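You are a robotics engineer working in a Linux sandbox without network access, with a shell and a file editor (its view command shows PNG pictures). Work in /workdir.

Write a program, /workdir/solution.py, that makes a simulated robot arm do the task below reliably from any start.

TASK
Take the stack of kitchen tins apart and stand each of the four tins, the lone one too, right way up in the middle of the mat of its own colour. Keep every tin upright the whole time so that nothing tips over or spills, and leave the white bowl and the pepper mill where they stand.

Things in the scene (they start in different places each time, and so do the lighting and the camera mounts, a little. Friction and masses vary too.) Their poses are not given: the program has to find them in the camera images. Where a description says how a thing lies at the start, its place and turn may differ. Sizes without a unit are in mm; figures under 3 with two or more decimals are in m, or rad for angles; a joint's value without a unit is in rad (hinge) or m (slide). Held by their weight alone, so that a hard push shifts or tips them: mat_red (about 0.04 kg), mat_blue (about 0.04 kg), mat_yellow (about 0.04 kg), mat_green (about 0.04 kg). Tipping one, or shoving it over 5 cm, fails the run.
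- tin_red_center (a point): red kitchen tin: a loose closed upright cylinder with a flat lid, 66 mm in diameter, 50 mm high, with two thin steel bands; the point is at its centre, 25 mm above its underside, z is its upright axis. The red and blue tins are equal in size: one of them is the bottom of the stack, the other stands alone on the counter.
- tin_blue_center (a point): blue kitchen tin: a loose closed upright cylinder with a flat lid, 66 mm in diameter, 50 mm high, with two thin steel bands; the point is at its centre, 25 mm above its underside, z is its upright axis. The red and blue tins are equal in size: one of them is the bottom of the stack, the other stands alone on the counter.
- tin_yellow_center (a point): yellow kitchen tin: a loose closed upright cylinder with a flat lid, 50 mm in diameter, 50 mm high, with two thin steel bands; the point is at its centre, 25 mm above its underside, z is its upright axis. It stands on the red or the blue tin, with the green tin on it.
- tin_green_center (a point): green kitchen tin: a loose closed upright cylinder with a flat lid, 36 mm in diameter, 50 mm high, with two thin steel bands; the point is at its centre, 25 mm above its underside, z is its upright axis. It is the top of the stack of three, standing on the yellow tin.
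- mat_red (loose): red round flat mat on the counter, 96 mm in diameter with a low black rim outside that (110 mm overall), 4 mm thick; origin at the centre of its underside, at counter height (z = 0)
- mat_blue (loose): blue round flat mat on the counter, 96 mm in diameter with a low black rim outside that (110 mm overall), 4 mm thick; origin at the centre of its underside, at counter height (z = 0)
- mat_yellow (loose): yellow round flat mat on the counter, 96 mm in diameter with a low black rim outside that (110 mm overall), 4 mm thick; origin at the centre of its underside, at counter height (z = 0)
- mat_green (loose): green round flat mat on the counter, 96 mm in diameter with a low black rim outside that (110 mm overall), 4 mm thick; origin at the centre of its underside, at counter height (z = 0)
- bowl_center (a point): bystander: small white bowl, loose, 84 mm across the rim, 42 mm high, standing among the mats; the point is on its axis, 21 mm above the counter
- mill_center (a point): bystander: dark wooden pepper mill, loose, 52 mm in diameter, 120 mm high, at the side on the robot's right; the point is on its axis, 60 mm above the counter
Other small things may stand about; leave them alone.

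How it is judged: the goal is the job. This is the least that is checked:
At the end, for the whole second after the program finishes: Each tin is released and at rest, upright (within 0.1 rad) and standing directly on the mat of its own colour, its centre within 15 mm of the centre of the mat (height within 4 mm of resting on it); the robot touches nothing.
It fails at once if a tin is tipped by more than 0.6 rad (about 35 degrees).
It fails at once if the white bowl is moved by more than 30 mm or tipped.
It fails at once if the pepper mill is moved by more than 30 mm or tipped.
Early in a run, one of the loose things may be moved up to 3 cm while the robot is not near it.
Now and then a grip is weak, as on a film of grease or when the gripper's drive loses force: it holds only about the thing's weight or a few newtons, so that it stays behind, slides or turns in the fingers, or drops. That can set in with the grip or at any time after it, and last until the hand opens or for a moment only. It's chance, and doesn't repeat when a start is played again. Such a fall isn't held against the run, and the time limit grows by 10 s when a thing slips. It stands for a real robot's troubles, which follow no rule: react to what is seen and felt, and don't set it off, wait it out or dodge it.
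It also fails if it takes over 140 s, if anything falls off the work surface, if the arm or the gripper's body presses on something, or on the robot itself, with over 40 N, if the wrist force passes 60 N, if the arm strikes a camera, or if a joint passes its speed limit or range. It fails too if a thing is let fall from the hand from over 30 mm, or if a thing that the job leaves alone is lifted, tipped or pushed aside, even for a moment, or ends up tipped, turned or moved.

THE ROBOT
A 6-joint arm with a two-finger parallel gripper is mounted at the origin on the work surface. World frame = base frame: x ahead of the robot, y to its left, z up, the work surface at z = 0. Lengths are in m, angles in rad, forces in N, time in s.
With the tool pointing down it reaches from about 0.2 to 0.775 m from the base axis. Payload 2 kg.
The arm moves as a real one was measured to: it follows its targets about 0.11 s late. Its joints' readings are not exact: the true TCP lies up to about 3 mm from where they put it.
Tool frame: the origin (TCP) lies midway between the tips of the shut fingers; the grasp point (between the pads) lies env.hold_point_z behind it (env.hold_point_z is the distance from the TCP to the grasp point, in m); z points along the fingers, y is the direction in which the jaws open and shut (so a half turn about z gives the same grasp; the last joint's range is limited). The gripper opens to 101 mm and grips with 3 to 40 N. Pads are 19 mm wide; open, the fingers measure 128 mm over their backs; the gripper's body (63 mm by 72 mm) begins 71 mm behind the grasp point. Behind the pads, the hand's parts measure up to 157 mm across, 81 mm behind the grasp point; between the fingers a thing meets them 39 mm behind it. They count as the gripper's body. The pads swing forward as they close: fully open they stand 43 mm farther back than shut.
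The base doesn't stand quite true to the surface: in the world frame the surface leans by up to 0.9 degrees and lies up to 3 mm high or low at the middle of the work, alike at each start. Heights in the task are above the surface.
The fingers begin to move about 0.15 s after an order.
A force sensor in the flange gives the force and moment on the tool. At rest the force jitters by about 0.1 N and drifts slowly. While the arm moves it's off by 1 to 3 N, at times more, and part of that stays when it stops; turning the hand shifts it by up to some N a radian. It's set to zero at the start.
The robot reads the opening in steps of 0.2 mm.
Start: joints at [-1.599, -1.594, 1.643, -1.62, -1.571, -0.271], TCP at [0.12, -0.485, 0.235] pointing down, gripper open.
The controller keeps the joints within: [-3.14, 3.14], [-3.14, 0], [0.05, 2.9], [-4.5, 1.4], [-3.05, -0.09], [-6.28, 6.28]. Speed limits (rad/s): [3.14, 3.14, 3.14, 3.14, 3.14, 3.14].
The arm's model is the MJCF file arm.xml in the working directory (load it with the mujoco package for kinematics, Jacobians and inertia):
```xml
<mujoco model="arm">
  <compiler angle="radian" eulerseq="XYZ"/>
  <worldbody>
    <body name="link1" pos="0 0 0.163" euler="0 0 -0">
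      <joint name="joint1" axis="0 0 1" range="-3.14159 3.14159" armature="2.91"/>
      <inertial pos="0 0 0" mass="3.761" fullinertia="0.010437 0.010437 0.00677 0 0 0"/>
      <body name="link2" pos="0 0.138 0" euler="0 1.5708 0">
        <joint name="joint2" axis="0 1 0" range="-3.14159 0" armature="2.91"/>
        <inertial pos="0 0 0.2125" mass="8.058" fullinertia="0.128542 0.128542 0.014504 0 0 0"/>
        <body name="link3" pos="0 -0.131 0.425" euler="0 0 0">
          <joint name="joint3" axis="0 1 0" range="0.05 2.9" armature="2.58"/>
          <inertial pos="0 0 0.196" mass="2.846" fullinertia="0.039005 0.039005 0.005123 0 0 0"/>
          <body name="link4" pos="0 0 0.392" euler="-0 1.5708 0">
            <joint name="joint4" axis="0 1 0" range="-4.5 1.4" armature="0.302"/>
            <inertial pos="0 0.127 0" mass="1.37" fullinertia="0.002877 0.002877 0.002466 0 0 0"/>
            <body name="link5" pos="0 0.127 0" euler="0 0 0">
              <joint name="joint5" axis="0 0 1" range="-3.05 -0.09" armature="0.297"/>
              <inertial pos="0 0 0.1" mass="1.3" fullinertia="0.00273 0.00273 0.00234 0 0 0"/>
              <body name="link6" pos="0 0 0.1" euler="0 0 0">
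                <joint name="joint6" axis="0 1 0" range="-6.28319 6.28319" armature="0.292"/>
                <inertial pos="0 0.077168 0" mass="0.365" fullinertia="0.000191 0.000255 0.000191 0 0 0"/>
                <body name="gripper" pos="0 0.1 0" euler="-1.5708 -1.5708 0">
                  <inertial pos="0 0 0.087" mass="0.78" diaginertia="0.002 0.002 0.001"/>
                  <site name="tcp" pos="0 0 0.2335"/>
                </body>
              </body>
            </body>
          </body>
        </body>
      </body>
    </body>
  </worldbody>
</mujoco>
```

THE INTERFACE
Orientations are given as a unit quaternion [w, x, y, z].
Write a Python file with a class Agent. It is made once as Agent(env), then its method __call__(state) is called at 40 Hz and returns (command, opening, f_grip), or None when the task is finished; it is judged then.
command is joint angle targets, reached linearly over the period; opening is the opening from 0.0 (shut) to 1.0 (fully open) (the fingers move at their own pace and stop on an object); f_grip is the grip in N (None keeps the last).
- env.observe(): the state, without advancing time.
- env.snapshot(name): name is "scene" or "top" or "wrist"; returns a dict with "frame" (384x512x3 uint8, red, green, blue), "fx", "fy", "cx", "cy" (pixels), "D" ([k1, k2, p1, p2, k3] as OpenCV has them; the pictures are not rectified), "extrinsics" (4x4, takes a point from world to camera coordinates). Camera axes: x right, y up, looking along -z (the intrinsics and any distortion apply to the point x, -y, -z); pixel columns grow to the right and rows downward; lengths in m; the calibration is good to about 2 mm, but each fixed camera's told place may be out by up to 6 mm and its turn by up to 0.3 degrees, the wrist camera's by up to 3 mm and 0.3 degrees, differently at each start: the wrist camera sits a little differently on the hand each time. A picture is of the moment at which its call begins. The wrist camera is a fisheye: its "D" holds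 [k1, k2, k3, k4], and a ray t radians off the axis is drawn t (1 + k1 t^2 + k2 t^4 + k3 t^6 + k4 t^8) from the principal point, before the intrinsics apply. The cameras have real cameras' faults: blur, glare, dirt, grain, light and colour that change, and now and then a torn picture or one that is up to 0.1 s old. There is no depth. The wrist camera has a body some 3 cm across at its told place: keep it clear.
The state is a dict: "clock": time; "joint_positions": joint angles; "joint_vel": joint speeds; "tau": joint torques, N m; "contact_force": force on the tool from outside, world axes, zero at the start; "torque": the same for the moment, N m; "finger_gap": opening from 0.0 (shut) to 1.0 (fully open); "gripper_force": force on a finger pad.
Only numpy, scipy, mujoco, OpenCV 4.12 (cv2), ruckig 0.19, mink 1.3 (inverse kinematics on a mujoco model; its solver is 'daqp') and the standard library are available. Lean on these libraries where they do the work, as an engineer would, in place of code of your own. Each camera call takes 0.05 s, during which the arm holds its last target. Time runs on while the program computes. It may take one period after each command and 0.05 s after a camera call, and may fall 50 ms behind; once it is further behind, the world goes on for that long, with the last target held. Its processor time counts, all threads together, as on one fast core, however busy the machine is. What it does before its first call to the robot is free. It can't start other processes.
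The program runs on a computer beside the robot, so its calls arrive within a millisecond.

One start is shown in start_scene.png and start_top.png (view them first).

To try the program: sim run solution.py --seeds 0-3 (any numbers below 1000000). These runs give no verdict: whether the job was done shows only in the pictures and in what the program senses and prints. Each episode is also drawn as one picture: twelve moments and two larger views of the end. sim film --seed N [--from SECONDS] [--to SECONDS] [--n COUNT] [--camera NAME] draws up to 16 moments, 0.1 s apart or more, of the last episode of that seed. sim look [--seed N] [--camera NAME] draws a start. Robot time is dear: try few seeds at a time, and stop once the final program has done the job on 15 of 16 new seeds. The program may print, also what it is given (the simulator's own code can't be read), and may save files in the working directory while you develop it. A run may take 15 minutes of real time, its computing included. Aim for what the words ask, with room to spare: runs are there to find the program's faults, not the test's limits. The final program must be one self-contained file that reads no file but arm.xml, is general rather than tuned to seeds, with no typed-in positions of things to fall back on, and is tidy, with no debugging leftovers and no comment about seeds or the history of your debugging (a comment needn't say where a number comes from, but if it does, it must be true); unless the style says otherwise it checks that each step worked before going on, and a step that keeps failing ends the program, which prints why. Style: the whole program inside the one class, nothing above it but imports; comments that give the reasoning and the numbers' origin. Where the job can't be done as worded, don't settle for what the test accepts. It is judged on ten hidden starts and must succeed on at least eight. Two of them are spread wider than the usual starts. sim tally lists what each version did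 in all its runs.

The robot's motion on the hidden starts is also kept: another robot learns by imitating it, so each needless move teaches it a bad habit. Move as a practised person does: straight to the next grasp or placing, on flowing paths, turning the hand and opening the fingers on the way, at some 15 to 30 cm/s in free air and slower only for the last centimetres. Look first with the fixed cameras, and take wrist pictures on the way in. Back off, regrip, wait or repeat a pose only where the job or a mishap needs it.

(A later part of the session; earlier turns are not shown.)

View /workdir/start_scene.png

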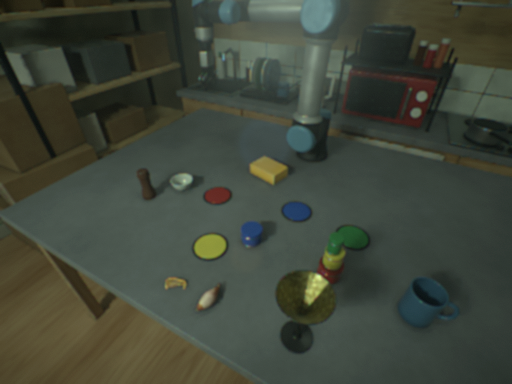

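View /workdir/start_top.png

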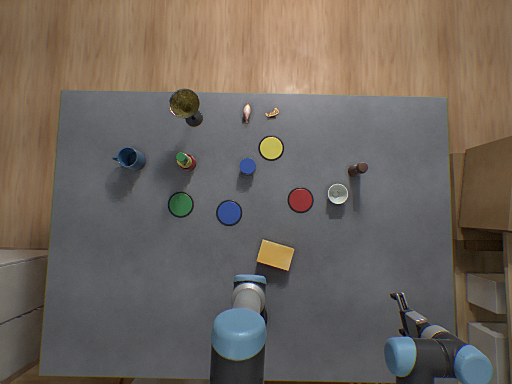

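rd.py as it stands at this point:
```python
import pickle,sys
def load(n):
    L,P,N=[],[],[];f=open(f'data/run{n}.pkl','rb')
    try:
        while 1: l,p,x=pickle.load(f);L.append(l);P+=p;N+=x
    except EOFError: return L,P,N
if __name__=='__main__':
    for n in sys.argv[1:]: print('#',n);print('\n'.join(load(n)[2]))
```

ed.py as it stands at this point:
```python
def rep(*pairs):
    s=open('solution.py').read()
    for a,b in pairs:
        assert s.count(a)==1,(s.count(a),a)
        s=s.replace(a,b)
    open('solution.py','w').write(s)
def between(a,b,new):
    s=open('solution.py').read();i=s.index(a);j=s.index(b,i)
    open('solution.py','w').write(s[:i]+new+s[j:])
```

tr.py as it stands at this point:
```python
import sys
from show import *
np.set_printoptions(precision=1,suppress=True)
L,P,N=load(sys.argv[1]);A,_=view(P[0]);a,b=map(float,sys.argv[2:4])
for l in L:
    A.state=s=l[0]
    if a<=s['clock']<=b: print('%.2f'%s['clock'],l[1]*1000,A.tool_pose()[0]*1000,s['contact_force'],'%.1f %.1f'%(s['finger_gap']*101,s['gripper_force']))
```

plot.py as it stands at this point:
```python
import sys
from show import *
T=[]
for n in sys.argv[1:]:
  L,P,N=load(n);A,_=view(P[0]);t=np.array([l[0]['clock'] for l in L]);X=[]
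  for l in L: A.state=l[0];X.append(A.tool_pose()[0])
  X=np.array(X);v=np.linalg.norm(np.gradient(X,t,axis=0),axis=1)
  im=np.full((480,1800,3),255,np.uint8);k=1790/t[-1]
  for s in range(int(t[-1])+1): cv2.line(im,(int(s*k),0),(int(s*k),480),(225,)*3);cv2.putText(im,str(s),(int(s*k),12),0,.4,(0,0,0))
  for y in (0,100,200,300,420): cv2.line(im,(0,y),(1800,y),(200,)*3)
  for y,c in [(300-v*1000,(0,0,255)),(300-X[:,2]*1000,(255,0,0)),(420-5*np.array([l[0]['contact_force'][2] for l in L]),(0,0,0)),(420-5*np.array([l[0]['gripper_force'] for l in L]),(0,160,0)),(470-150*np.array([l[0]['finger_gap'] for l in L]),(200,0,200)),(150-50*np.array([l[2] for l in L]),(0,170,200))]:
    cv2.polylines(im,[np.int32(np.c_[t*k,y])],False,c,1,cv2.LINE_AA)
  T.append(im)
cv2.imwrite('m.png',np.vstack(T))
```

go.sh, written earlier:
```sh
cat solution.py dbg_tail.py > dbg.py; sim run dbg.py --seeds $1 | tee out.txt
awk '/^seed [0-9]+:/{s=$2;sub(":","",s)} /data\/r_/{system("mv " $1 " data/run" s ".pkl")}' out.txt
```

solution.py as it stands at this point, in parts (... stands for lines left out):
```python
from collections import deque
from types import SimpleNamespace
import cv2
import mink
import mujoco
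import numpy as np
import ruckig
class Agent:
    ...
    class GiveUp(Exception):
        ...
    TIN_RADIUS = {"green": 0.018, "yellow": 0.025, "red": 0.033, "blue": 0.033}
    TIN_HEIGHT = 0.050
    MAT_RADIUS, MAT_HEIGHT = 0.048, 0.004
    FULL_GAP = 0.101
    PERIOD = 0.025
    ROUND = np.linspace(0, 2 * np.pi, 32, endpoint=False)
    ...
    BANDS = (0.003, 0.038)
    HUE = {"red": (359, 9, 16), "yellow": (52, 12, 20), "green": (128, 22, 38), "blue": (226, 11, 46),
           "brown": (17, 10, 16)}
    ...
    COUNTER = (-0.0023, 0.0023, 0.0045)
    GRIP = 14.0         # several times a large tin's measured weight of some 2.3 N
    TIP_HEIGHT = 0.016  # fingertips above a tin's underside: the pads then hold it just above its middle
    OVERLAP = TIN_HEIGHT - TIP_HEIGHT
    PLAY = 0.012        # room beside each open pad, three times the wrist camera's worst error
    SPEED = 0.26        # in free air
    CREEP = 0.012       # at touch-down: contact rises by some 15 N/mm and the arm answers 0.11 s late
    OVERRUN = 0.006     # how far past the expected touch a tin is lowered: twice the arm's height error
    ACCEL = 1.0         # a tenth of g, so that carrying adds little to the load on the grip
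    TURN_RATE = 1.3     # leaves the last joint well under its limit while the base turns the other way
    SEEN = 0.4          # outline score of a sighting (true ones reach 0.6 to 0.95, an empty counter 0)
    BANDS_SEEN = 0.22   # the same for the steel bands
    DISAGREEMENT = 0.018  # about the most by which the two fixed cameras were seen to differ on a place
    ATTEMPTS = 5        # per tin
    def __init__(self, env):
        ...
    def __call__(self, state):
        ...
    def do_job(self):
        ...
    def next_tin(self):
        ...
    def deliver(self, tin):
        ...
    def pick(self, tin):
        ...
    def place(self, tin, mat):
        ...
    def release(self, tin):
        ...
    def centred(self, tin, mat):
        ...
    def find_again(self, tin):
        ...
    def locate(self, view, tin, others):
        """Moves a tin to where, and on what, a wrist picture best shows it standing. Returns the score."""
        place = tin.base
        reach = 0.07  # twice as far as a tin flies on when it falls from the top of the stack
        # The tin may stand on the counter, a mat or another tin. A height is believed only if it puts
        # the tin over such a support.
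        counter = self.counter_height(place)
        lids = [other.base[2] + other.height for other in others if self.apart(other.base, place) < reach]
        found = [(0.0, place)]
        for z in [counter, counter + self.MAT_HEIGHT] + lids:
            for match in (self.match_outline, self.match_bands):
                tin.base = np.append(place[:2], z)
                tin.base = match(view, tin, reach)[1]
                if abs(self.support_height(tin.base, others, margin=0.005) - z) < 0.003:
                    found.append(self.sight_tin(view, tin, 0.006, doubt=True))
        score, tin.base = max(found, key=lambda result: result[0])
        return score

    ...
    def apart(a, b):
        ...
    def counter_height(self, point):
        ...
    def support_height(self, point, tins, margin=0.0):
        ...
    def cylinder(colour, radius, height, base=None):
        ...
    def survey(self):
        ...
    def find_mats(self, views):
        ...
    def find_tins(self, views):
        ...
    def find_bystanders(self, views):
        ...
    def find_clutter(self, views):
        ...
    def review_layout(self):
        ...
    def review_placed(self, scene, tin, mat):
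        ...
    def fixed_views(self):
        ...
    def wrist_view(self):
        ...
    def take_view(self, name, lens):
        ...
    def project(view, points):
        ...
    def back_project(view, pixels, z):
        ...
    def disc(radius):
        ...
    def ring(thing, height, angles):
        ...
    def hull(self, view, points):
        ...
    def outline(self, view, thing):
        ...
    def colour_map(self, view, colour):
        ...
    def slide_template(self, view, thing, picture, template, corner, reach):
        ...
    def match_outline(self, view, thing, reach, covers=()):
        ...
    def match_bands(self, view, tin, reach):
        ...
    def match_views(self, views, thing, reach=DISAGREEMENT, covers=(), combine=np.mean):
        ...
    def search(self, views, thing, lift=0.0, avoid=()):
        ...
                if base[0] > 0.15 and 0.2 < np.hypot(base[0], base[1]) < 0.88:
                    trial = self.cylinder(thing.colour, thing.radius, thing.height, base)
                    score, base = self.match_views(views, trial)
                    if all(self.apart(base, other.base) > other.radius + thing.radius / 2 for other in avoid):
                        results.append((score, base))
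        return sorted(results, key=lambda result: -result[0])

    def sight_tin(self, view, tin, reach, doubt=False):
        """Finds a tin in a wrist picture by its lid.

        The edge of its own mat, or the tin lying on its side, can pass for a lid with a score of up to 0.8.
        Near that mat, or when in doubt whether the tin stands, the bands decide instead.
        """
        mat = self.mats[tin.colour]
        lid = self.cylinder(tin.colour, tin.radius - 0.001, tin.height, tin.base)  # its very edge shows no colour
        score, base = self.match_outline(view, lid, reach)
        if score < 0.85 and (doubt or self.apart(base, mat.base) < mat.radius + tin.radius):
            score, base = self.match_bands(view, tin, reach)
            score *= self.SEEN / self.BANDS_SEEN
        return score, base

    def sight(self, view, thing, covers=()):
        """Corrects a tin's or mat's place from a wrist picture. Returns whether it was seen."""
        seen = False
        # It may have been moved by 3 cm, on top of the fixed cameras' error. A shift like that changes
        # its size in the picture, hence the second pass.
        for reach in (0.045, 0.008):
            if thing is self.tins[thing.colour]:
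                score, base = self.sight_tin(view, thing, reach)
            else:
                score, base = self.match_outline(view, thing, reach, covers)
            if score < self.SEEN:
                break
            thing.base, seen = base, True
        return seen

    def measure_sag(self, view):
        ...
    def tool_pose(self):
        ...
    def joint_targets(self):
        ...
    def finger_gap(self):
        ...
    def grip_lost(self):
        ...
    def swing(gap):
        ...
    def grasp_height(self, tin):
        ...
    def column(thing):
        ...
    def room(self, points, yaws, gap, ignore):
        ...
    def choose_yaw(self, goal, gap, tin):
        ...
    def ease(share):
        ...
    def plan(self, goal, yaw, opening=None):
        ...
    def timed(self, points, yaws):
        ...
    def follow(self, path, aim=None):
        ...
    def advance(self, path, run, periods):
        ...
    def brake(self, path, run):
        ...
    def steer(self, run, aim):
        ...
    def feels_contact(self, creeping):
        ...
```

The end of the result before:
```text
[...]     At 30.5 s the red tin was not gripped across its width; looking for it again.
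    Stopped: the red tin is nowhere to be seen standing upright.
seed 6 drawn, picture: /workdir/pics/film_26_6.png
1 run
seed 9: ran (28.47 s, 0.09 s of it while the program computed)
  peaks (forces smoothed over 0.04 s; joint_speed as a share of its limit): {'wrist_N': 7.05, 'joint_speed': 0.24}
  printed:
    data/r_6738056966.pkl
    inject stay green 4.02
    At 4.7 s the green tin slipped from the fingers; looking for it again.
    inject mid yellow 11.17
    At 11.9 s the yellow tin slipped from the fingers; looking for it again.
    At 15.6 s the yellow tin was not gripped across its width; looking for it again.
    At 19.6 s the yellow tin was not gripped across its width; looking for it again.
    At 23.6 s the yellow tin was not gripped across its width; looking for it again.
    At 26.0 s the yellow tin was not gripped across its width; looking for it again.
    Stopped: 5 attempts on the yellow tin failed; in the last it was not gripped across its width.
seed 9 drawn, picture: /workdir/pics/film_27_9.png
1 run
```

```bash
cd /workdir; python rd.py i6 | awk '$1>23.9 && $1<30.6' | uniq -w 22; python rd.py i9 | awk '$1>11 && $1<16'| uniq -w 22; python - <<'E'
from rd import *
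import numpy as np,cv2
T=[]
for n,ts in [('i6',[14.4,24.7,25.7,26.9,29.3,30.7]),('i9',[12,13,14,14.6,15.8,19.8])]:
    L,P,N=load(n);W=[p for p in P if p[0]=='wrist']
    for t in ts:
        p=min(W,key=lambda p:abs(p[1]['clock']-t));im=p[2]['frame'][...,::-1].copy();cv2.putText(im,'%.1f'%p[1]['clock'],(5,20),0,.7,(255,255,0),2);T.append(im)
cv2.imwrite('m2.png',np.vstack([np.hstack(T[i:i+3]) for i in range(0,12,3)]))
E
```

View /workdir/m2.png

```text
24.37 p27 == slipped [513.2 -58.6  71.6] yaw 0.22 rem 72.9
24.79 p28 red mat 0.75 [ 624.3 -237.5   -1.8] [2.1 2.2]
24.79 p28 red tin 0.01 [428.8 -85.6  -1.2] [-49.8 -84.9]
24.79 p28 red tin 0.00 [435.7 -77.   -1.2] [6.9 8.6]
24.79 p28 red bands 0.09 [436.2 -84.5  -1.2] [7.4 1.1]
24.79 p28 red tin -0.08 [549.9 -48.6  -1.2] [-7.4  4.4]
24.79 p28 red bands 0.02 [561.9 -45.7  -1.2] [4.6 7.3]
24.79 p28 red tin 0.01 [432.5 -84.4   2.8] [-46.2 -83.7]
24.79 p28 red bands 0.09 [432.5 -84.4   2.8] [-46.2 -83.7]
24.79 p28 red tin 0.72 [613.3 -55.7  -1.1] [-6.8  4.4]
24.79 p28 red tin 0.43 [ 612.1 -214.2   -1.9] [-16.1  18.6]
25.77 p28 == arrived [613.3 -55.7  82.8] yaw 0.22 rem 0.0
25.92 p29 red mat 0.96 [ 625.1 -241.1   -1.8] [ 0.8 -3.7]
25.92 p29 red mat 0.93 [ 625.1 -241.1   -1.8] [-0.  0.]
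25.92 p29 red tin 0.63 [553.1  -7.3  -1.1] [-60.1  48.4]
25.92 p29 red tin 0.85 [557.4 -13.3  -1.1] [ 4.3 -6. ]
25.92 p29 red bands 0.15 [538.9 -39.7  -1.1] [-74.4  16. ]
25.92 p29 red tin 0.40 [545.2 -31.8  -1.1] [6.3 7.9]
25.92 p29 red bands 0.07 [539.3 -32.8  -1.1] [0.5 6.9]
25.92 p29 red tin 0.62 [556.6  -7.6   2.9] [-56.7  48. ]
25.92 p29 red bands 0.14 [541.9 -40.4   2.9] [-71.4  15.3]
25.92 p29 red mat 0.93 [ 625.1 -241.1   -1.8] [0. 0.]
25.99 p30 red tin 0.88 [554.1 -11.3  -1.1] [-3.3  2. ]
25.99 p30 red tin 0.90 [556.  -11.   -1.1] [1.9 0.3]
26.27 p31 red tin 0.73 [538.5  -1.6  -1.1] [-17.4   9.4]
26.27 p31 red tin 0.91 [540.4  -1.3  -1.1] [1.9 0.3]
26.39 p32 red tin 0.86 [529.1   3.4  -1.1] [-11.3   4.7]
26.39 p32 red tin 0.91 [533.    2.6  -1.1] [ 3.9 -0.8]
26.52 p33 red tin 0.87 [520.7  10.4  -1.1] [-12.4   7.8]
26.52 p33 red tin 0.90 [523.5   9.6  -1.1] [ 2.8 -0.8]
26.64 p34 red tin 0.83 [513.5  12.2  -1.1] [-10.    2.6]
26.64 p34 red tin 0.85 [516.9  11.1  -1.1] [ 3.4 -1.1]
26.72 p34 == touched [532.9   3.   41.5] yaw 0.28 rem 40.2
26.87 p35 red mat 0.00 [ 637.1 -161.7   -1.8] [12.  79.4]
26.87 p35 red tin 0.75 [503.   13.8  -1.1] [-13.9   2.7]
26.87 p35 red tin 0.77 [510.6  14.6  -1.1] [7.6 0.8]
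26.87 p35 red bands 0.06 [500.2   6.9  -1.1] [-2.8 -6.9]
26.87 p35 red tin 0.11 [458.8  34.8  -1.1] [6.3 8. ]
26.87 p35 red bands 0.16 [441.6  31.5  -1.1] [-10.9   4.6]
26.87 p35 red tin 0.77 [506.   14.5   2.9] [-10.9   3.4]
26.87 p35 red bands 0.24 [455.5  28.5   2.9] [-61.4  17.4]
26.87 p35 red tin 0.87 [518.2  15.9  -1.1] [16.3  1.9]
27.47 p35 == arrived [518.2  15.9  79. ] yaw 0.28 rem 0.0
27.62 p36 red mat 0.08 [ 618.8 -209.2   -1.8] [-6.3 32. ]
27.62 p36 red tin 0.80 [501.7  38.5  -1. ] [-16.6  22.7]
27.62 p36 red tin 0.74 [499.9  38.8  -1. ] [-1.8  0.3]
27.62 p36 red bands 0.05 [510.4  34.1  -1. ] [ 8.8 -4.5]
27.62 p36 red tin -0.23 [407.8  58.3  -1. ] [-9.7  4.5]
27.62 p36 red bands 0.20 [410.5  50.6  -1. ] [-7.1 -3.1]
27.62 p36 red tin 0.81 [504.2  38.8   3. ] [-14.   22.9]
27.62 p36 red bands 0.16 [466.9   5.4   3. ] [-51.3 -10.5]
27.62 p36 red tin 0.77 [501.2  38.8  -1. ] [1.9 2.1]
28.69 p38 == arrived [501.2  38.8 179. ] yaw 0.28 rem 0.0
28.84 p39 red mat 0.78 [ 624.2 -235.3   -1.8] [-0.9  5.8]
28.84 p39 red tin 0.82 [504.6  56.6  -1. ] [ 3.4 17.8]
28.84 p39 red tin 0.80 [504.6  56.6  -1. ] [0. 0.]
28.84 p39 red bands 0.04 [507.9  63.8  -1. ] [3.3 7.2]
28.84 p39 red tin 0.17 [480.4  52.8  -1. ] [4.5 7.7]
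28.84 p39 red bands 0.25 [478.8  47.   -1. ] [2.8 1.9]
28.84 p39 red tin 0.83 [505.6  56.7   3. ] [ 4.4 17.9]
28.84 p39 red bands 0.25 [476.9  46.3   3. ] [-24.2   7.5]
28.84 p39 red mat 0.78 [ 624.2 -235.3   -1.8] [0. 0.]
29.22 p40 red tin 0.78 [504.1  57.4  -1. ] [25.4 10.4]
29.22 p40 red tin 0.80 [504.4  56.5  -1. ] [ 0.3 -0.9]
29.49 p41 red tin 0.75 [502.5  57.4  -1. ] [-1.9  0.9]
30.09 p41 == arrived [502.5  57.4   1.5] yaw 0.30 rem 0.0
11.59 p19 == slipped [606.8  29.5  95.4] yaw 0.03 rem 89.9
12.02 p20 yellow mat 0.93 [668.4 -24.   -0.9] [-3.1 -1.9]
12.02 p20 yellow tin 0.48 [584.9   3.2  -0.7] [ 29.9 -67.8]
12.02 p20 yellow bands 0.03 [586.   -3.2  -0.7] [ 1.1 -6.4]
12.02 p20 yellow tin 0.25 [564.1  -3.   -0.7] [ 7.8 -6. ]
12.02 p20 yellow bands 0.11 [564.1  -3.   -0.7] [ 7.8 -6. ]
12.02 p20 yellow tin 0.49 [585.6   3.4   3.3] [ 30.5 -67.6]
12.02 p20 yellow bands 0.08 [555.4   0.5   3.3] [  0.3 -70.5]
12.02 p20 yellow tin 0.39 [657.6   0.7  -0.8] [-13.3  17.2]
12.67 p20 == arrived [582.8  -9.8  79. ] yaw 0.03 rem 0.0
12.82 p21 yellow mat 0.85 [667.6 -24.   -0.9] [-0.8 -0. ]
12.82 p21 yellow tin 0.66 [579.3 -21.   -1. ] [ -3.6 -11.2]
12.82 p21 yellow bands 0.08 [572.3 -27.5  -1. ] [-7.  -6.5]
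12.82 p21 yellow tin 0.27 [562.1 -17.7  -1. ] [6.6 6.6]
12.82 p21 yellow bands 0.20 [559.6 -20.9  -1. ] [4.2 3.4]
12.82 p21 yellow tin 0.68 [580.9 -20.8   3. ] [ -2. -11.]
12.82 p21 yellow bands 0.27 [556.6 -24.    3. ] [-26.2 -14.2]
12.82 p21 yellow tin 0.32 [685.4 -31.   -0.9] [ 16.7 -10.7]
13.87 p23 == arrived [579.1 -21.6 178.9] yaw 0.03 rem 0.0
14.02 p24 yellow mat 0.87 [667.6 -24.   -0.9] [0. 0.]
14.02 p24 yellow tin 0.63 [577.  -20.7  -1.1] [-2.1  0.9]
14.02 p24 yellow bands 0.10 [582.4 -25.5  -1.1] [ 5.4 -4.8]
14.02 p24 yellow tin 0.28 [565.  -14.   -1.1] [ 6.7 -5.9]
14.02 p24 yellow bands 0.29 [559.4  -6.   -1.1] [1.  2.1]
14.02 p24 yellow tin 0.65 [579.  -20.6   2.9] [-0.  1.]
14.02 p24 yellow bands 0.39 [558.6  -8.3   2.9] [-20.5  13.3]
14.02 p24 yellow mat 0.87 [667.6 -24.   -0.9] [0. 0.]
14.34 p25 yellow tin 0.53 [577.1 -19.8  -1.1] [ 17.7 -13.8]
14.62 p26 yellow tin 0.58 [578.  -21.5  -1.1] [ 0.9 -0.7]
15.27 p26 == arrived [578.  -21.5   7.3] yaw 0.06 rem 0.0
15.79 p29 yellow mat 0.84 [665.4 -24.2  -0.9] [-2.2 -0.2]
15.79 p29 yellow tin 0.71 [580.5 -21.8  -1.1] [ 2.5 -0.3]
15.79 p29 yellow bands 0.07 [576.6 -17.3  -1.1] [-3.9  4.5]
15.79 p29 yellow tin 0.48 [567.1  -7.1  -1.1] [ 7.4 -1.9]
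15.79 p29 yellow bands 0.22 [563.8  -6.7  -1.1] [ 4.1 -1.5]
15.79 p29 yellow tin 0.77 [585.7 -20.8   2.9] [7.7 0.7]
15.79 p29 yellow bands 0.22 [561.8  -4.9   2.9] [-16.2  16.6]
15.79 p29 yellow tin 0.46 [666.5 -34.2  -0.8] [ -9.4 -14.6]
```

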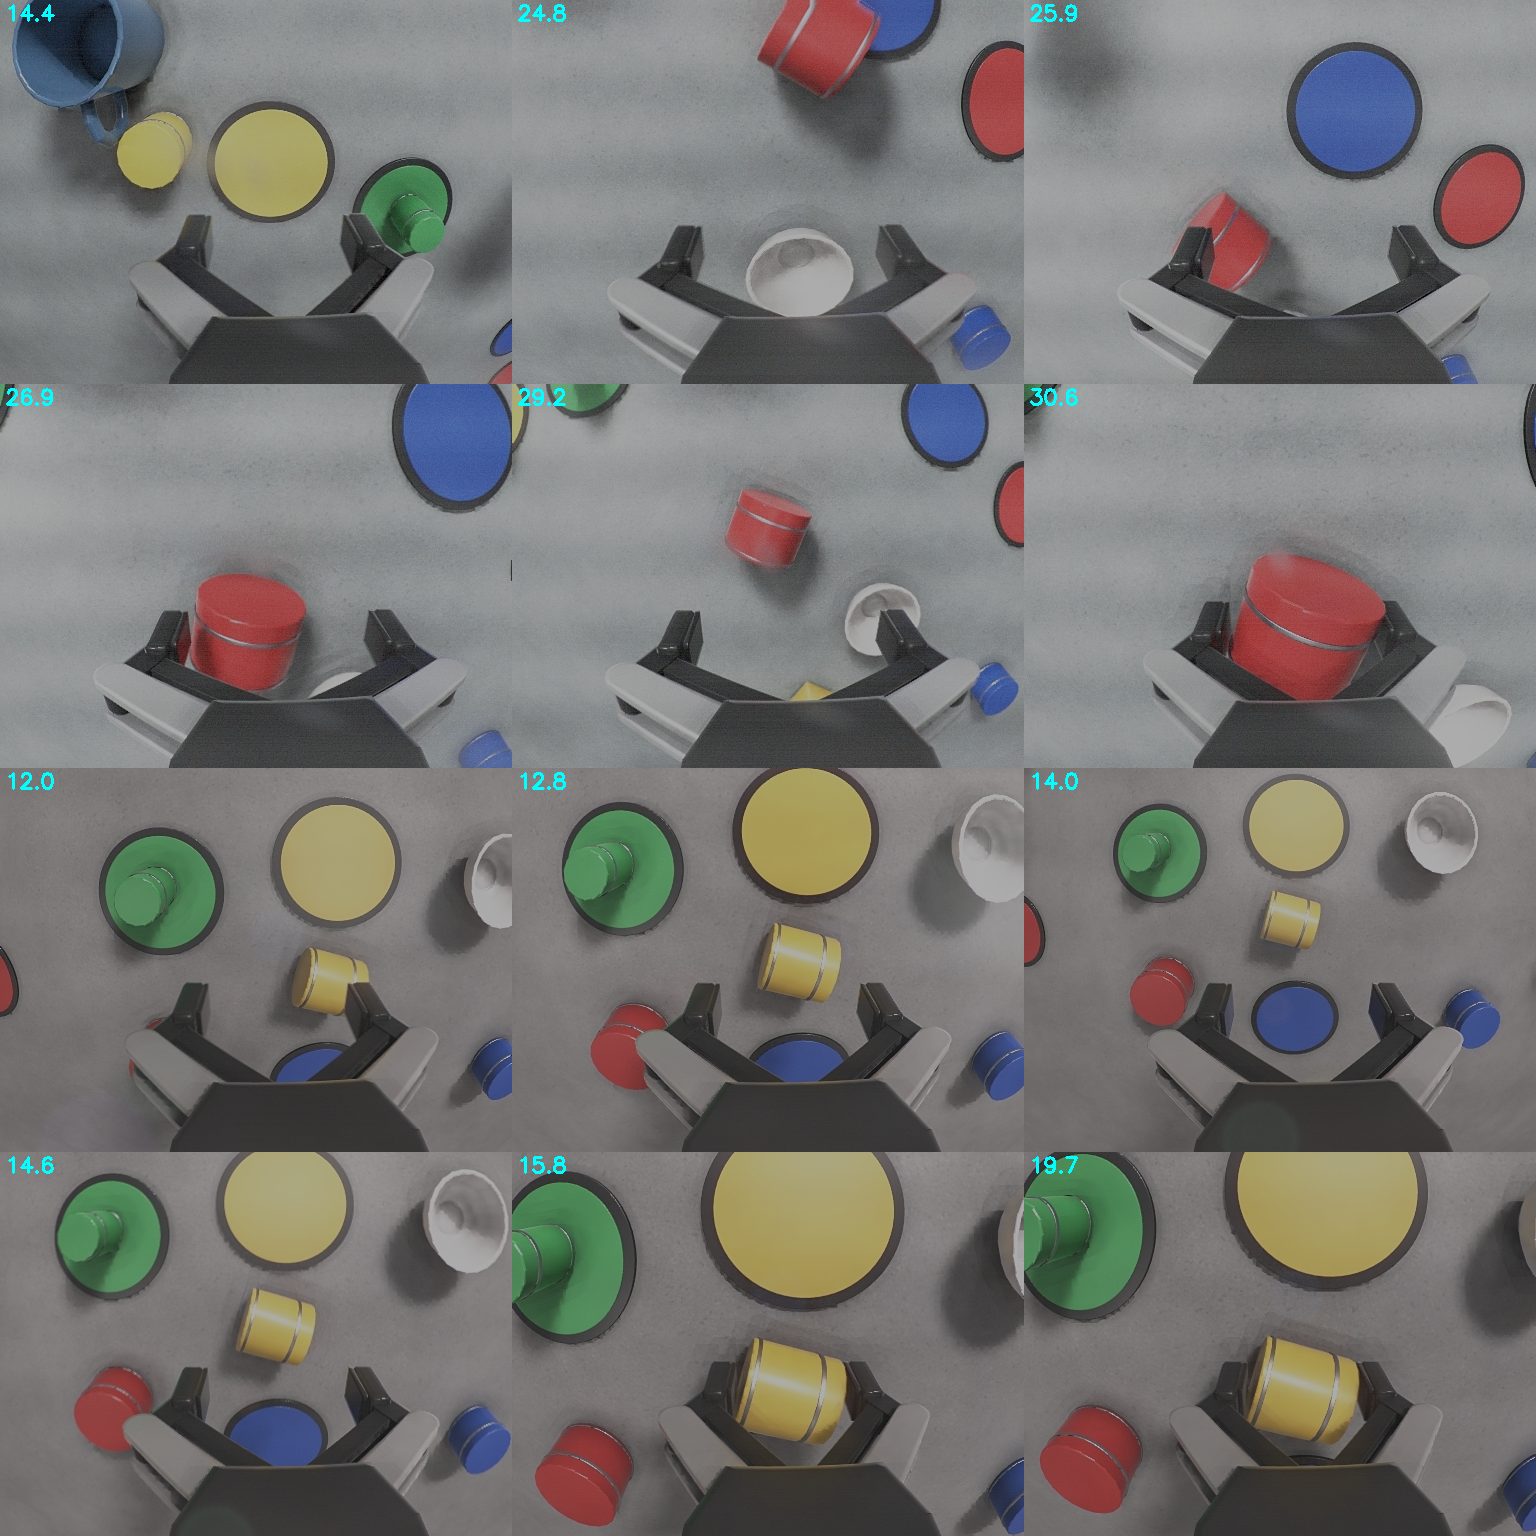

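```bash
cd /workdir; python - <<'E'
from ed import *
between('    def sight_tin','    def sight(self','''    def sight_tin(self, view, tin, reach):
        """Finds a tin in a wrist picture by its lid or, where its own mat swallows the lid's edge, by its bands."""
        mat = self.mats[tin.colour]
        score, base = self.match_lid(view, tin, reach)
        if score < 0.8 and self.apart(base, mat.base) < mat.radius + tin.radius:  # a mat's edge scores about 0.5
            score, base = self.match_bands(view, tin, reach)
            score *= self.SEEN / self.BANDS_SEEN
        return score, base

    def match_lid(self, view, tin, reach):
        lid = self.cylinder(tin.colour, tin.radius - 0.001, tin.height, tin.base)  # its very edge shows no colour
        return self.match_outline(view, lid, reach)

    def uprightness(self, view, tin):
        """Scores a tin as standing at its supposed place, on the scale of an outline score.

        One lying on its side can pass for a lid (up to 0.91) or for bands, but not for both at one place.
        """
        lid_score = self.match_lid(view, tin, 0.002)[0]
        if lid_score > 0.93:
            return lid_score
        inner = self.cylinder(tin.colour, 0.8 * tin.radius, tin.height, tin.base)
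        pixels = np.float32(self.project(view, self.ring(inner, tin.height, self.ROUND)))[None]
        if cv2.remap(self.colour_map(view, tin.colour), pixels, None, cv2.INTER_LINEAR).mean() < 0.88:
            return 0.0
        return self.match_bands(view, tin, 0.003)[0] * self.SEEN / self.BANDS_SEEN

''')
rep(('''            for match in (self.match_outline, self.match_bands):
                tin.base = np.append(place[:2], z)
                tin.base = match(view, tin, reach)[1]
''','''            for match in (self.match_lid, self.match_bands):
                tin.base = np.append(place[:2], z)
                for within in (reach, 0.01):
                    tin.base = match(view, tin, within)[1]
'''),('found.append(self.sight_tin(view, tin, 0.006, doubt=True))','found.append((self.uprightness(view, tin), tin.base))'))
E
cat > sm.py <<'E'
import sys,re,numpy as np
from rd import load
for n in sys.argv[1:]:
    L,P,N=load(n);o=[]
    for i,l in enumerate(N):
        if 'touched' in l and i+3<len(N) and 'bands' in N[i+1]:
            g=lambda s:np.array(re.search(r'\[(.*?)\]',s)[1].split(),float)[:2]
            o.append('%s early %.0f off %.1f b%s'%(N[i+1].split()[2][0],float(l.split()[-1])-6,np.linalg.norm(g(N[i+1])-g(N[i+3])),N[i+1].split()[4]))
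    print(n,' | '.join(o),'pics',sum(p[0]=='wrist' for p in P),[l.replace('MOVED ','') for l in N if 'MOVED' in l])
E
bash go.sh 10-17 | grep -v -e data/ -e printed -e drawn; python sm.py $(seq 10 17)
```

```text
seed 10: ran (23.92 s, 0.15 s of it while the program computed)
  peaks (forces smoothed over 0.04 s; joint_speed as a share of its limit): {'wrist_N': 12.33, 'joint_speed': 0.27}
    All four tins stand on their mats.
seed 11: ran (24.07 s, 0.15 s of it while the program computed)
  peaks (forces smoothed over 0.04 s; joint_speed as a share of its limit): {'wrist_N': 10.87, 'joint_speed': 0.24}
    All four tins stand on their mats.
seed 12: ran (33.57 s, 0.23 s of it while the program computed)
  peaks (forces smoothed over 0.04 s; joint_speed as a share of its limit): {'wrist_N': 10.39, 'joint_speed': 0.28}
    At 20.5 s the red tin slipped from the fingers; looking for it again.
    All four tins stand on their mats.
seed 13: ran (20.97 s, 0.17 s of it while the program computed)
  peaks (forces smoothed over 0.04 s; joint_speed as a share of its limit): {'wrist_N': 11.84, 'joint_speed': 0.3}
    All four tins stand on their mats.
seed 14: ran (23.67 s, 0.15 s of it while the program computed)
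  peaks (forces smoothed over 0.04 s; joint_speed as a share of its limit): {'wrist_N': 8.79, 'joint_speed': 0.41}
    All four tins stand on their mats.
seed 15: ran (23.47 s, 0.14 s of it while the program computed)
  peaks (forces smoothed over 0.04 s; joint_speed as a share of its limit): {'wrist_N': 10.4, 'joint_speed': 0.27}
    All four tins stand on their mats.
seed 16: ran (24.17 s, 0.09 s of it while the program computed)
  peaks (forces smoothed over 0.04 s; joint_speed as a share of its limit): {'wrist_N': 11.03, 'joint_speed': 0.25}
    All four tins stand on their mats.
seed 17: ran (24.38 s, 0.23 s of it while the program computed)
  peaks (forces smoothed over 0.04 s; joint_speed as a share of its limit): {'wrist_N': 10.78, 'joint_speed': 0.25}
    All four tins stand on their mats.
8 run
10 g early 0 off 0.1 b0.73 | y early 0 off 2.0 b0.71 | r early 0 off 0.6 b0.88 | b early 0 off 0.8 b0.69 pics 20 []
11 g early -0 off 0.6 b0.83 | y early 2 off 1.7 b0.45 | b early 0 off 2.3 b0.79 | r early 0 off 0.0 b0.87 pics 20 ['2.98 p5 red 0.004 [  5.4 -22.2   0. ]', '18.18 p26 white 0.042 [-23.7 -34.9  -0. ]']
12 g early 0 off 0.6 b0.86 | y early 2 off 2.5 b0.61 | r early 0 off 1.8 b0.85 | b early 0 off 2.5 b0.87 pics 23 ['4.83 p5 blue 0.004 [18.1  8.2  0. ]']
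13 g early 0 off 0.8 b0.82 | y early 0 off 0.9 b0.69 | b early 0 off 1.7 b0.91 | r early 0 off 2.3 b0.90 pics 21 ['3.58 p5 green 0.004 [ 14.1 -19.    0. ]']
14 g early 0 off 4.3 b0.82 | y early 0 off 4.9 b0.85 | b early 0 off 1.5 b0.81 | r early 0 off 2.0 b0.85 pics 22 []
15 g early 0 off 1.8 b0.85 | y early 0 off 1.2 b0.66 | b early 0 off 1.3 b0.89 | r early 0 off 1.9 b0.90 pics 20 ['3.04 p5 blue 0.05 [-12.8 -22.6  -0. ]']
16 g early 0 off 0.9 b0.89 | y early 0 off 1.4 b0.74 | b early 1 off 0.1 b0.87 | r early 0 off 2.1 b0.83 pics 20 ['2.99 p5 blue 0.05 [-0.8 28.  -0. ]']
17 g early 0 off 2.4 b0.69 | y early 0 off 2.3 b0.50 | r early 0 off 2.9 b0.82 | b early 0 off 2.4 b0.80 pics 21 ['4.48 p5 blue 0.004 [14.8 15.  -0. ]']
```

```bash
cd /workdir; python tr.py 12 19.3 20.5; python rd.py 12 | awk '$1>20 && $1<23' | uniq -w 20; python rd.py 14 | uniq -w 20 | head -32; python plot.py 12 14
```

View /workdir/m.png

```text
19.38 [519.3 411.3   3.2] [519.2 411.2   3.3] [ 1.8 -1.2  0.5] 89.9 0.0
19.40 [519.3 411.3   3.2] [519.2 411.2   3.3] [ 1.9 -1.1  0.3] 88.1 0.0
19.43 [519.3 411.3   3.2] [519.2 411.3   3.2] [ 2.2 -1.1  0.7] 85.3 0.0
19.45 [519.3 411.3   3.2] [519.2 411.3   3.2] [ 1.8 -1.   0.7] 82.3 0.0
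19.48 [519.3 411.3   3.2] [519.3 411.3   3.2] [ 1.8 -1.2  0.6] 79.2 0.0
19.50 [519.3 411.3   3.2] [519.3 411.3   3.2] [ 1.7 -1.1  0.5] 75.8 0.0
19.52 [519.3 411.3   3.2] [519.3 411.3   3.2] [ 1.8 -1.2  0. ] 72.5 0.0
19.55 [519.3 411.3   3.2] [519.3 411.3   3.2] [ 1.9 -1.2  0.2] 69.1 0.0
19.57 [519.3 411.3   3.2] [519.3 411.2   3.2] [ 3.2 -8.4  5.1] 66.0 3.6
19.60 [519.3 411.3   3.2] [519.5 411.3   3.4] [ 1.9 -0.9  0.8] 65.7 16.6
19.62 [519.3 411.3   3.8] [519.5 411.3   3.4] [ 1.7 -1.7  2.3] 65.7 16.8
19.65 [519.3 411.3   5.1] [519.5 411.3   3.4] [ 1.8 -1.7  2.8] 65.7 16.9
19.68 [519.3 411.3   6.9] [519.5 411.3   3.5] [ 2.2 -0.9  1.4] 65.7 16.7
19.70 [519.3 411.3   9.4] [519.4 411.3   3.6] [ 2.  -0.9 -2.3] 65.7 17.0
19.73 [519.3 411.3  12.6] [519.1 411.2   3.8] [ 2.1 -1.4 -3.4] 65.7 17.4
19.75 [519.3 411.3  16.3] [519.  411.1   4.5] [ 2.  -1.6 -3.8] 65.7 17.4
19.77 [519.3 411.3  20.7] [518.9 411.    5.7] [ 1.5 -1.2 -3.8] 65.7 17.7
19.80 [519.3 411.3  25.7] [518.8 411.    7.5] [ 1.8 -2.2 -4.5] 65.7 17.7
19.82 [519.3 411.3  31.3] [518.8 411.    9.9] [ 1.8 -1.4 -4.5] 65.7 17.2
19.85 [519.2 411.   37.6] [518.8 411.   13. ] [ 1.9 -1.2 -4.4] 65.5 17.2
19.88 [519.1 410.1  44. ] [518.8 411.   16.6] [ 1.2 -1.9 -4.7] 65.5 17.2
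19.90 [518.8 408.4  50.3] [518.8 411.   20.9] [ 1.8 -0.8 -4.3] 65.4 17.1
19.93 [518.3 405.9  56. ] [518.8 410.8  25.8] [ 0.9 -0.4 -4.1] 65.4 17.1
19.95 [517.8 402.8  61. ] [518.8 410.6  31.2] [ 2.  -0.8 -3.3] 65.1 17.0
19.98 [517.1 398.9  65.5] [518.8 409.9  36.9] [ 2.3  1.4 -2.3] 64.5 16.2
20.00 [516.3 394.4  69.3] [518.7 408.9  42.8] [ 0.8  1.7 -0. ] 61.0 0.0
20.02 [515.5 390.   72.1] [518.5 407.2  48.6] [3.2 2.  1.6] 57.2 0.0
20.05 [514.8 385.9  74.1] [518.2 404.8  54. ] [2.3 2.2 2. ] 56.2 0.0
20.07 [514.1 382.3  75.6] [517.8 401.8  59. ] [1.8 1.7 2.6] 56.1 0.0
20.10 [513.6 379.3  76.6] [517.2 398.3  63.3] [0.7 0.7 1.5] 56.1 0.0
20.12 [513.1 376.8  77.3] [516.6 394.6  67.1] [ 0.9 -2.   1.8] 56.1 0.0
20.15 [512.8 375.1  77.8] [516.  390.8  70.1] [ 1.1 -1.8  1.7] 56.1 0.0
20.18 [512.7 374.2  78. ] [515.4 387.2  72.4] [ 1.9 -1.9  1.6] 56.1 0.0
20.20 [512.7 374.2  78. ] [514.8 383.9  74.2] [ 2.1 -1.7  1.5] 56.1 0.0
20.23 [512.7 374.2  78. ] [514.2 381.1  75.6] [ 2.9 -2.7  1.4] 56.1 0.0
20.25 [512.7 374.2  78. ] [513.8 378.8  76.5] [ 2.8 -3.1  1.7] 56.1 0.0
20.27 [512.7 374.2  78. ] [513.5 377.2  77.2] [ 2.4 -2.6  1.5] 56.1 0.0
20.30 [512.7 374.2  78. ] [513.3 376.1  77.6] [ 1.1 -2.   1. ] 56.1 0.0
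20.32 [512.7 374.2  78. ] [513.2 375.4  77.9] [ 1.6 -1.5  0.4] 56.1 0.0
20.35 [512.7 374.2  78. ] [513. 375.  78.] [ 1.2 -1.4  0.5] 56.1 0.0
20.38 [512.7 374.2  78. ] [512.9 374.7  78. ] [ 1.6 -1.4 -0.1] 56.1 0.0
20.40 [512.7 374.2  78. ] [512.9 374.5  78. ] [ 1.7 -1.3  0.3] 56.1 0.0
20.43 [512.7 374.2  78. ] [512.8 374.4  78. ] [ 1.7 -1.2  0.4] 58.1 0.0
20.45 [512.7 374.2  78. ] [512.8 374.3  78. ] [ 1.6 -1.2  0.7] 61.0 0.0
20.48 [512.7 374.2  78. ] [512.7 374.3  78. ] [ 1.6 -0.9  0.6] 64.1 0.0
20.50 [512.7 374.2  78. ] [512.7 374.3  78. ] [ 1.9 -1.1  0.5] 67.4 0.0
20.25 p19 == slipped [512.7 374.2  78. ] yaw 0.18 rem 79.6
20.68 p20 red mat 0.00 [454.5 -55.   -2.2] [ 41.8 131.1]
20.68 p20 red tin 0.95 [519.4 406.4   0.7] [ 0.6 -3.5]
20.68 p20 red bands 0.29 [513.1 406.9   0.7] [-5.6 -3. ]
20.68 p20 red tin 0.94 [518.6 406.3   0.7] [-2.3  0.4]
20.68 p20 red bands 0.29 [514.  407.1   4.7] [-4.8 -2.8]
20.68 p20 red mat 0.00 [454.5 -55.   -2.2] [ 41.8 131.1]
20.75 p21 red tin 0.95 [519.4 406.4   0.7] [0. 0.]
21.02 p22 red tin 0.95 [519.4 406.4   0.7] [0. 0.]
21.55 p22 == arrived [519.4 406.4   3.2] yaw 0.21 rem 0.0
# 14
2.20 p2 green tin 0.97 [ 584.1 -168.4   98.3] [ 0.6 -3.8]
2.48 p3 green tin 0.95 [ 583.7 -169.7   98.3] [ 0.3 -1.5]
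3.12 p3 == arrived [ 583.  -169.4  110.2] yaw -0.28 rem 0.0
5.08 p6 green bands 0.47 [651.5 108.6 117.3] [ 1.3 -0.2]
5.08 p6 sag 2.3 [0.7]
5.08 p6 green mat 0.90 [652.8 167.2  -0. ] [-10.8   1. ]
5.35 p7 green bands 0.79 [655.1 158.2  76.1] [0.5 0.7]
5.35 p7 sag 1.1 [0.2]
5.35 p7 green mat 0.97 [653.6 170.9  -0. ] [1.7 3.8]
6.17 p7 == touched [652.7 170.6  15.9] yaw 0.25 rem 6.1
6.38 p8 green bands 0.82 [652.7 170.6   4. ] [0. 0.]
6.38 p8 green mat 0.96 [653.2 166.3  -0. ] [ 0.4 -4.4]
7.92 p9 yellow tin 0.96 [ 585.9 -173.2   48.3] [ 2.9 -3.7]
8.20 p10 yellow tin 0.84 [ 584.6 -177.8   48.3] [-0.4 -4.7]
8.32 p11 yellow tin 0.94 [ 586.3 -174.6   48.3] [1.7 3.3]
8.88 p11 == arrived [ 586.9 -175.5   56.6] yaw -0.29 rem 0.0
10.20 p14 yellow bands 0.42 [575.4 -48.4  74.4] [-3.7  0.1]
10.20 p14 sag -6.4 [0.1]
10.20 p14 yellow mat 0.74 [573.3  53.2  -0.7] [ 0.7 -2.9]
10.47 p15 yellow bands 0.75 [571.9  14.8  58.4] [-3.7 -0.9]
10.47 p15 sag -6.3 [0.4]
10.47 p15 yellow mat 0.91 [574.9  52.5  -0.7] [ 1.7 -0.7]
11.30 p15 == touched [574.8  52.5  11.7] yaw 0.10 rem 6.1
11.50 p16 yellow bands 0.85 [570.4  52.    3.3] [-4.3 -0.6]
11.50 p16 yellow mat 0.97 [574.4  50.6  -0.7] [-0.5 -1.9]
12.43 p17 blue tin 0.96 [ 583.3 -170.6   -1.7] [-3.6  4.8]
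12.70 p18 blue tin 0.95 [ 582.4 -171.2   -1.7] [-0.9 -0.6]
13.35 p18 == arrived [ 582.4 -171.2    0.8] yaw -0.28 rem 0.0
14.40 p21 blue bands 0.42 [ 594.8 -216.5   84.6] [-0.3  0.7]
14.40 p21 sag -1.0 [-0.3]
14.40 p21 blue mat 0.90 [ 622.  -318.9   -2.2] [ 1.7 -8.2]
```

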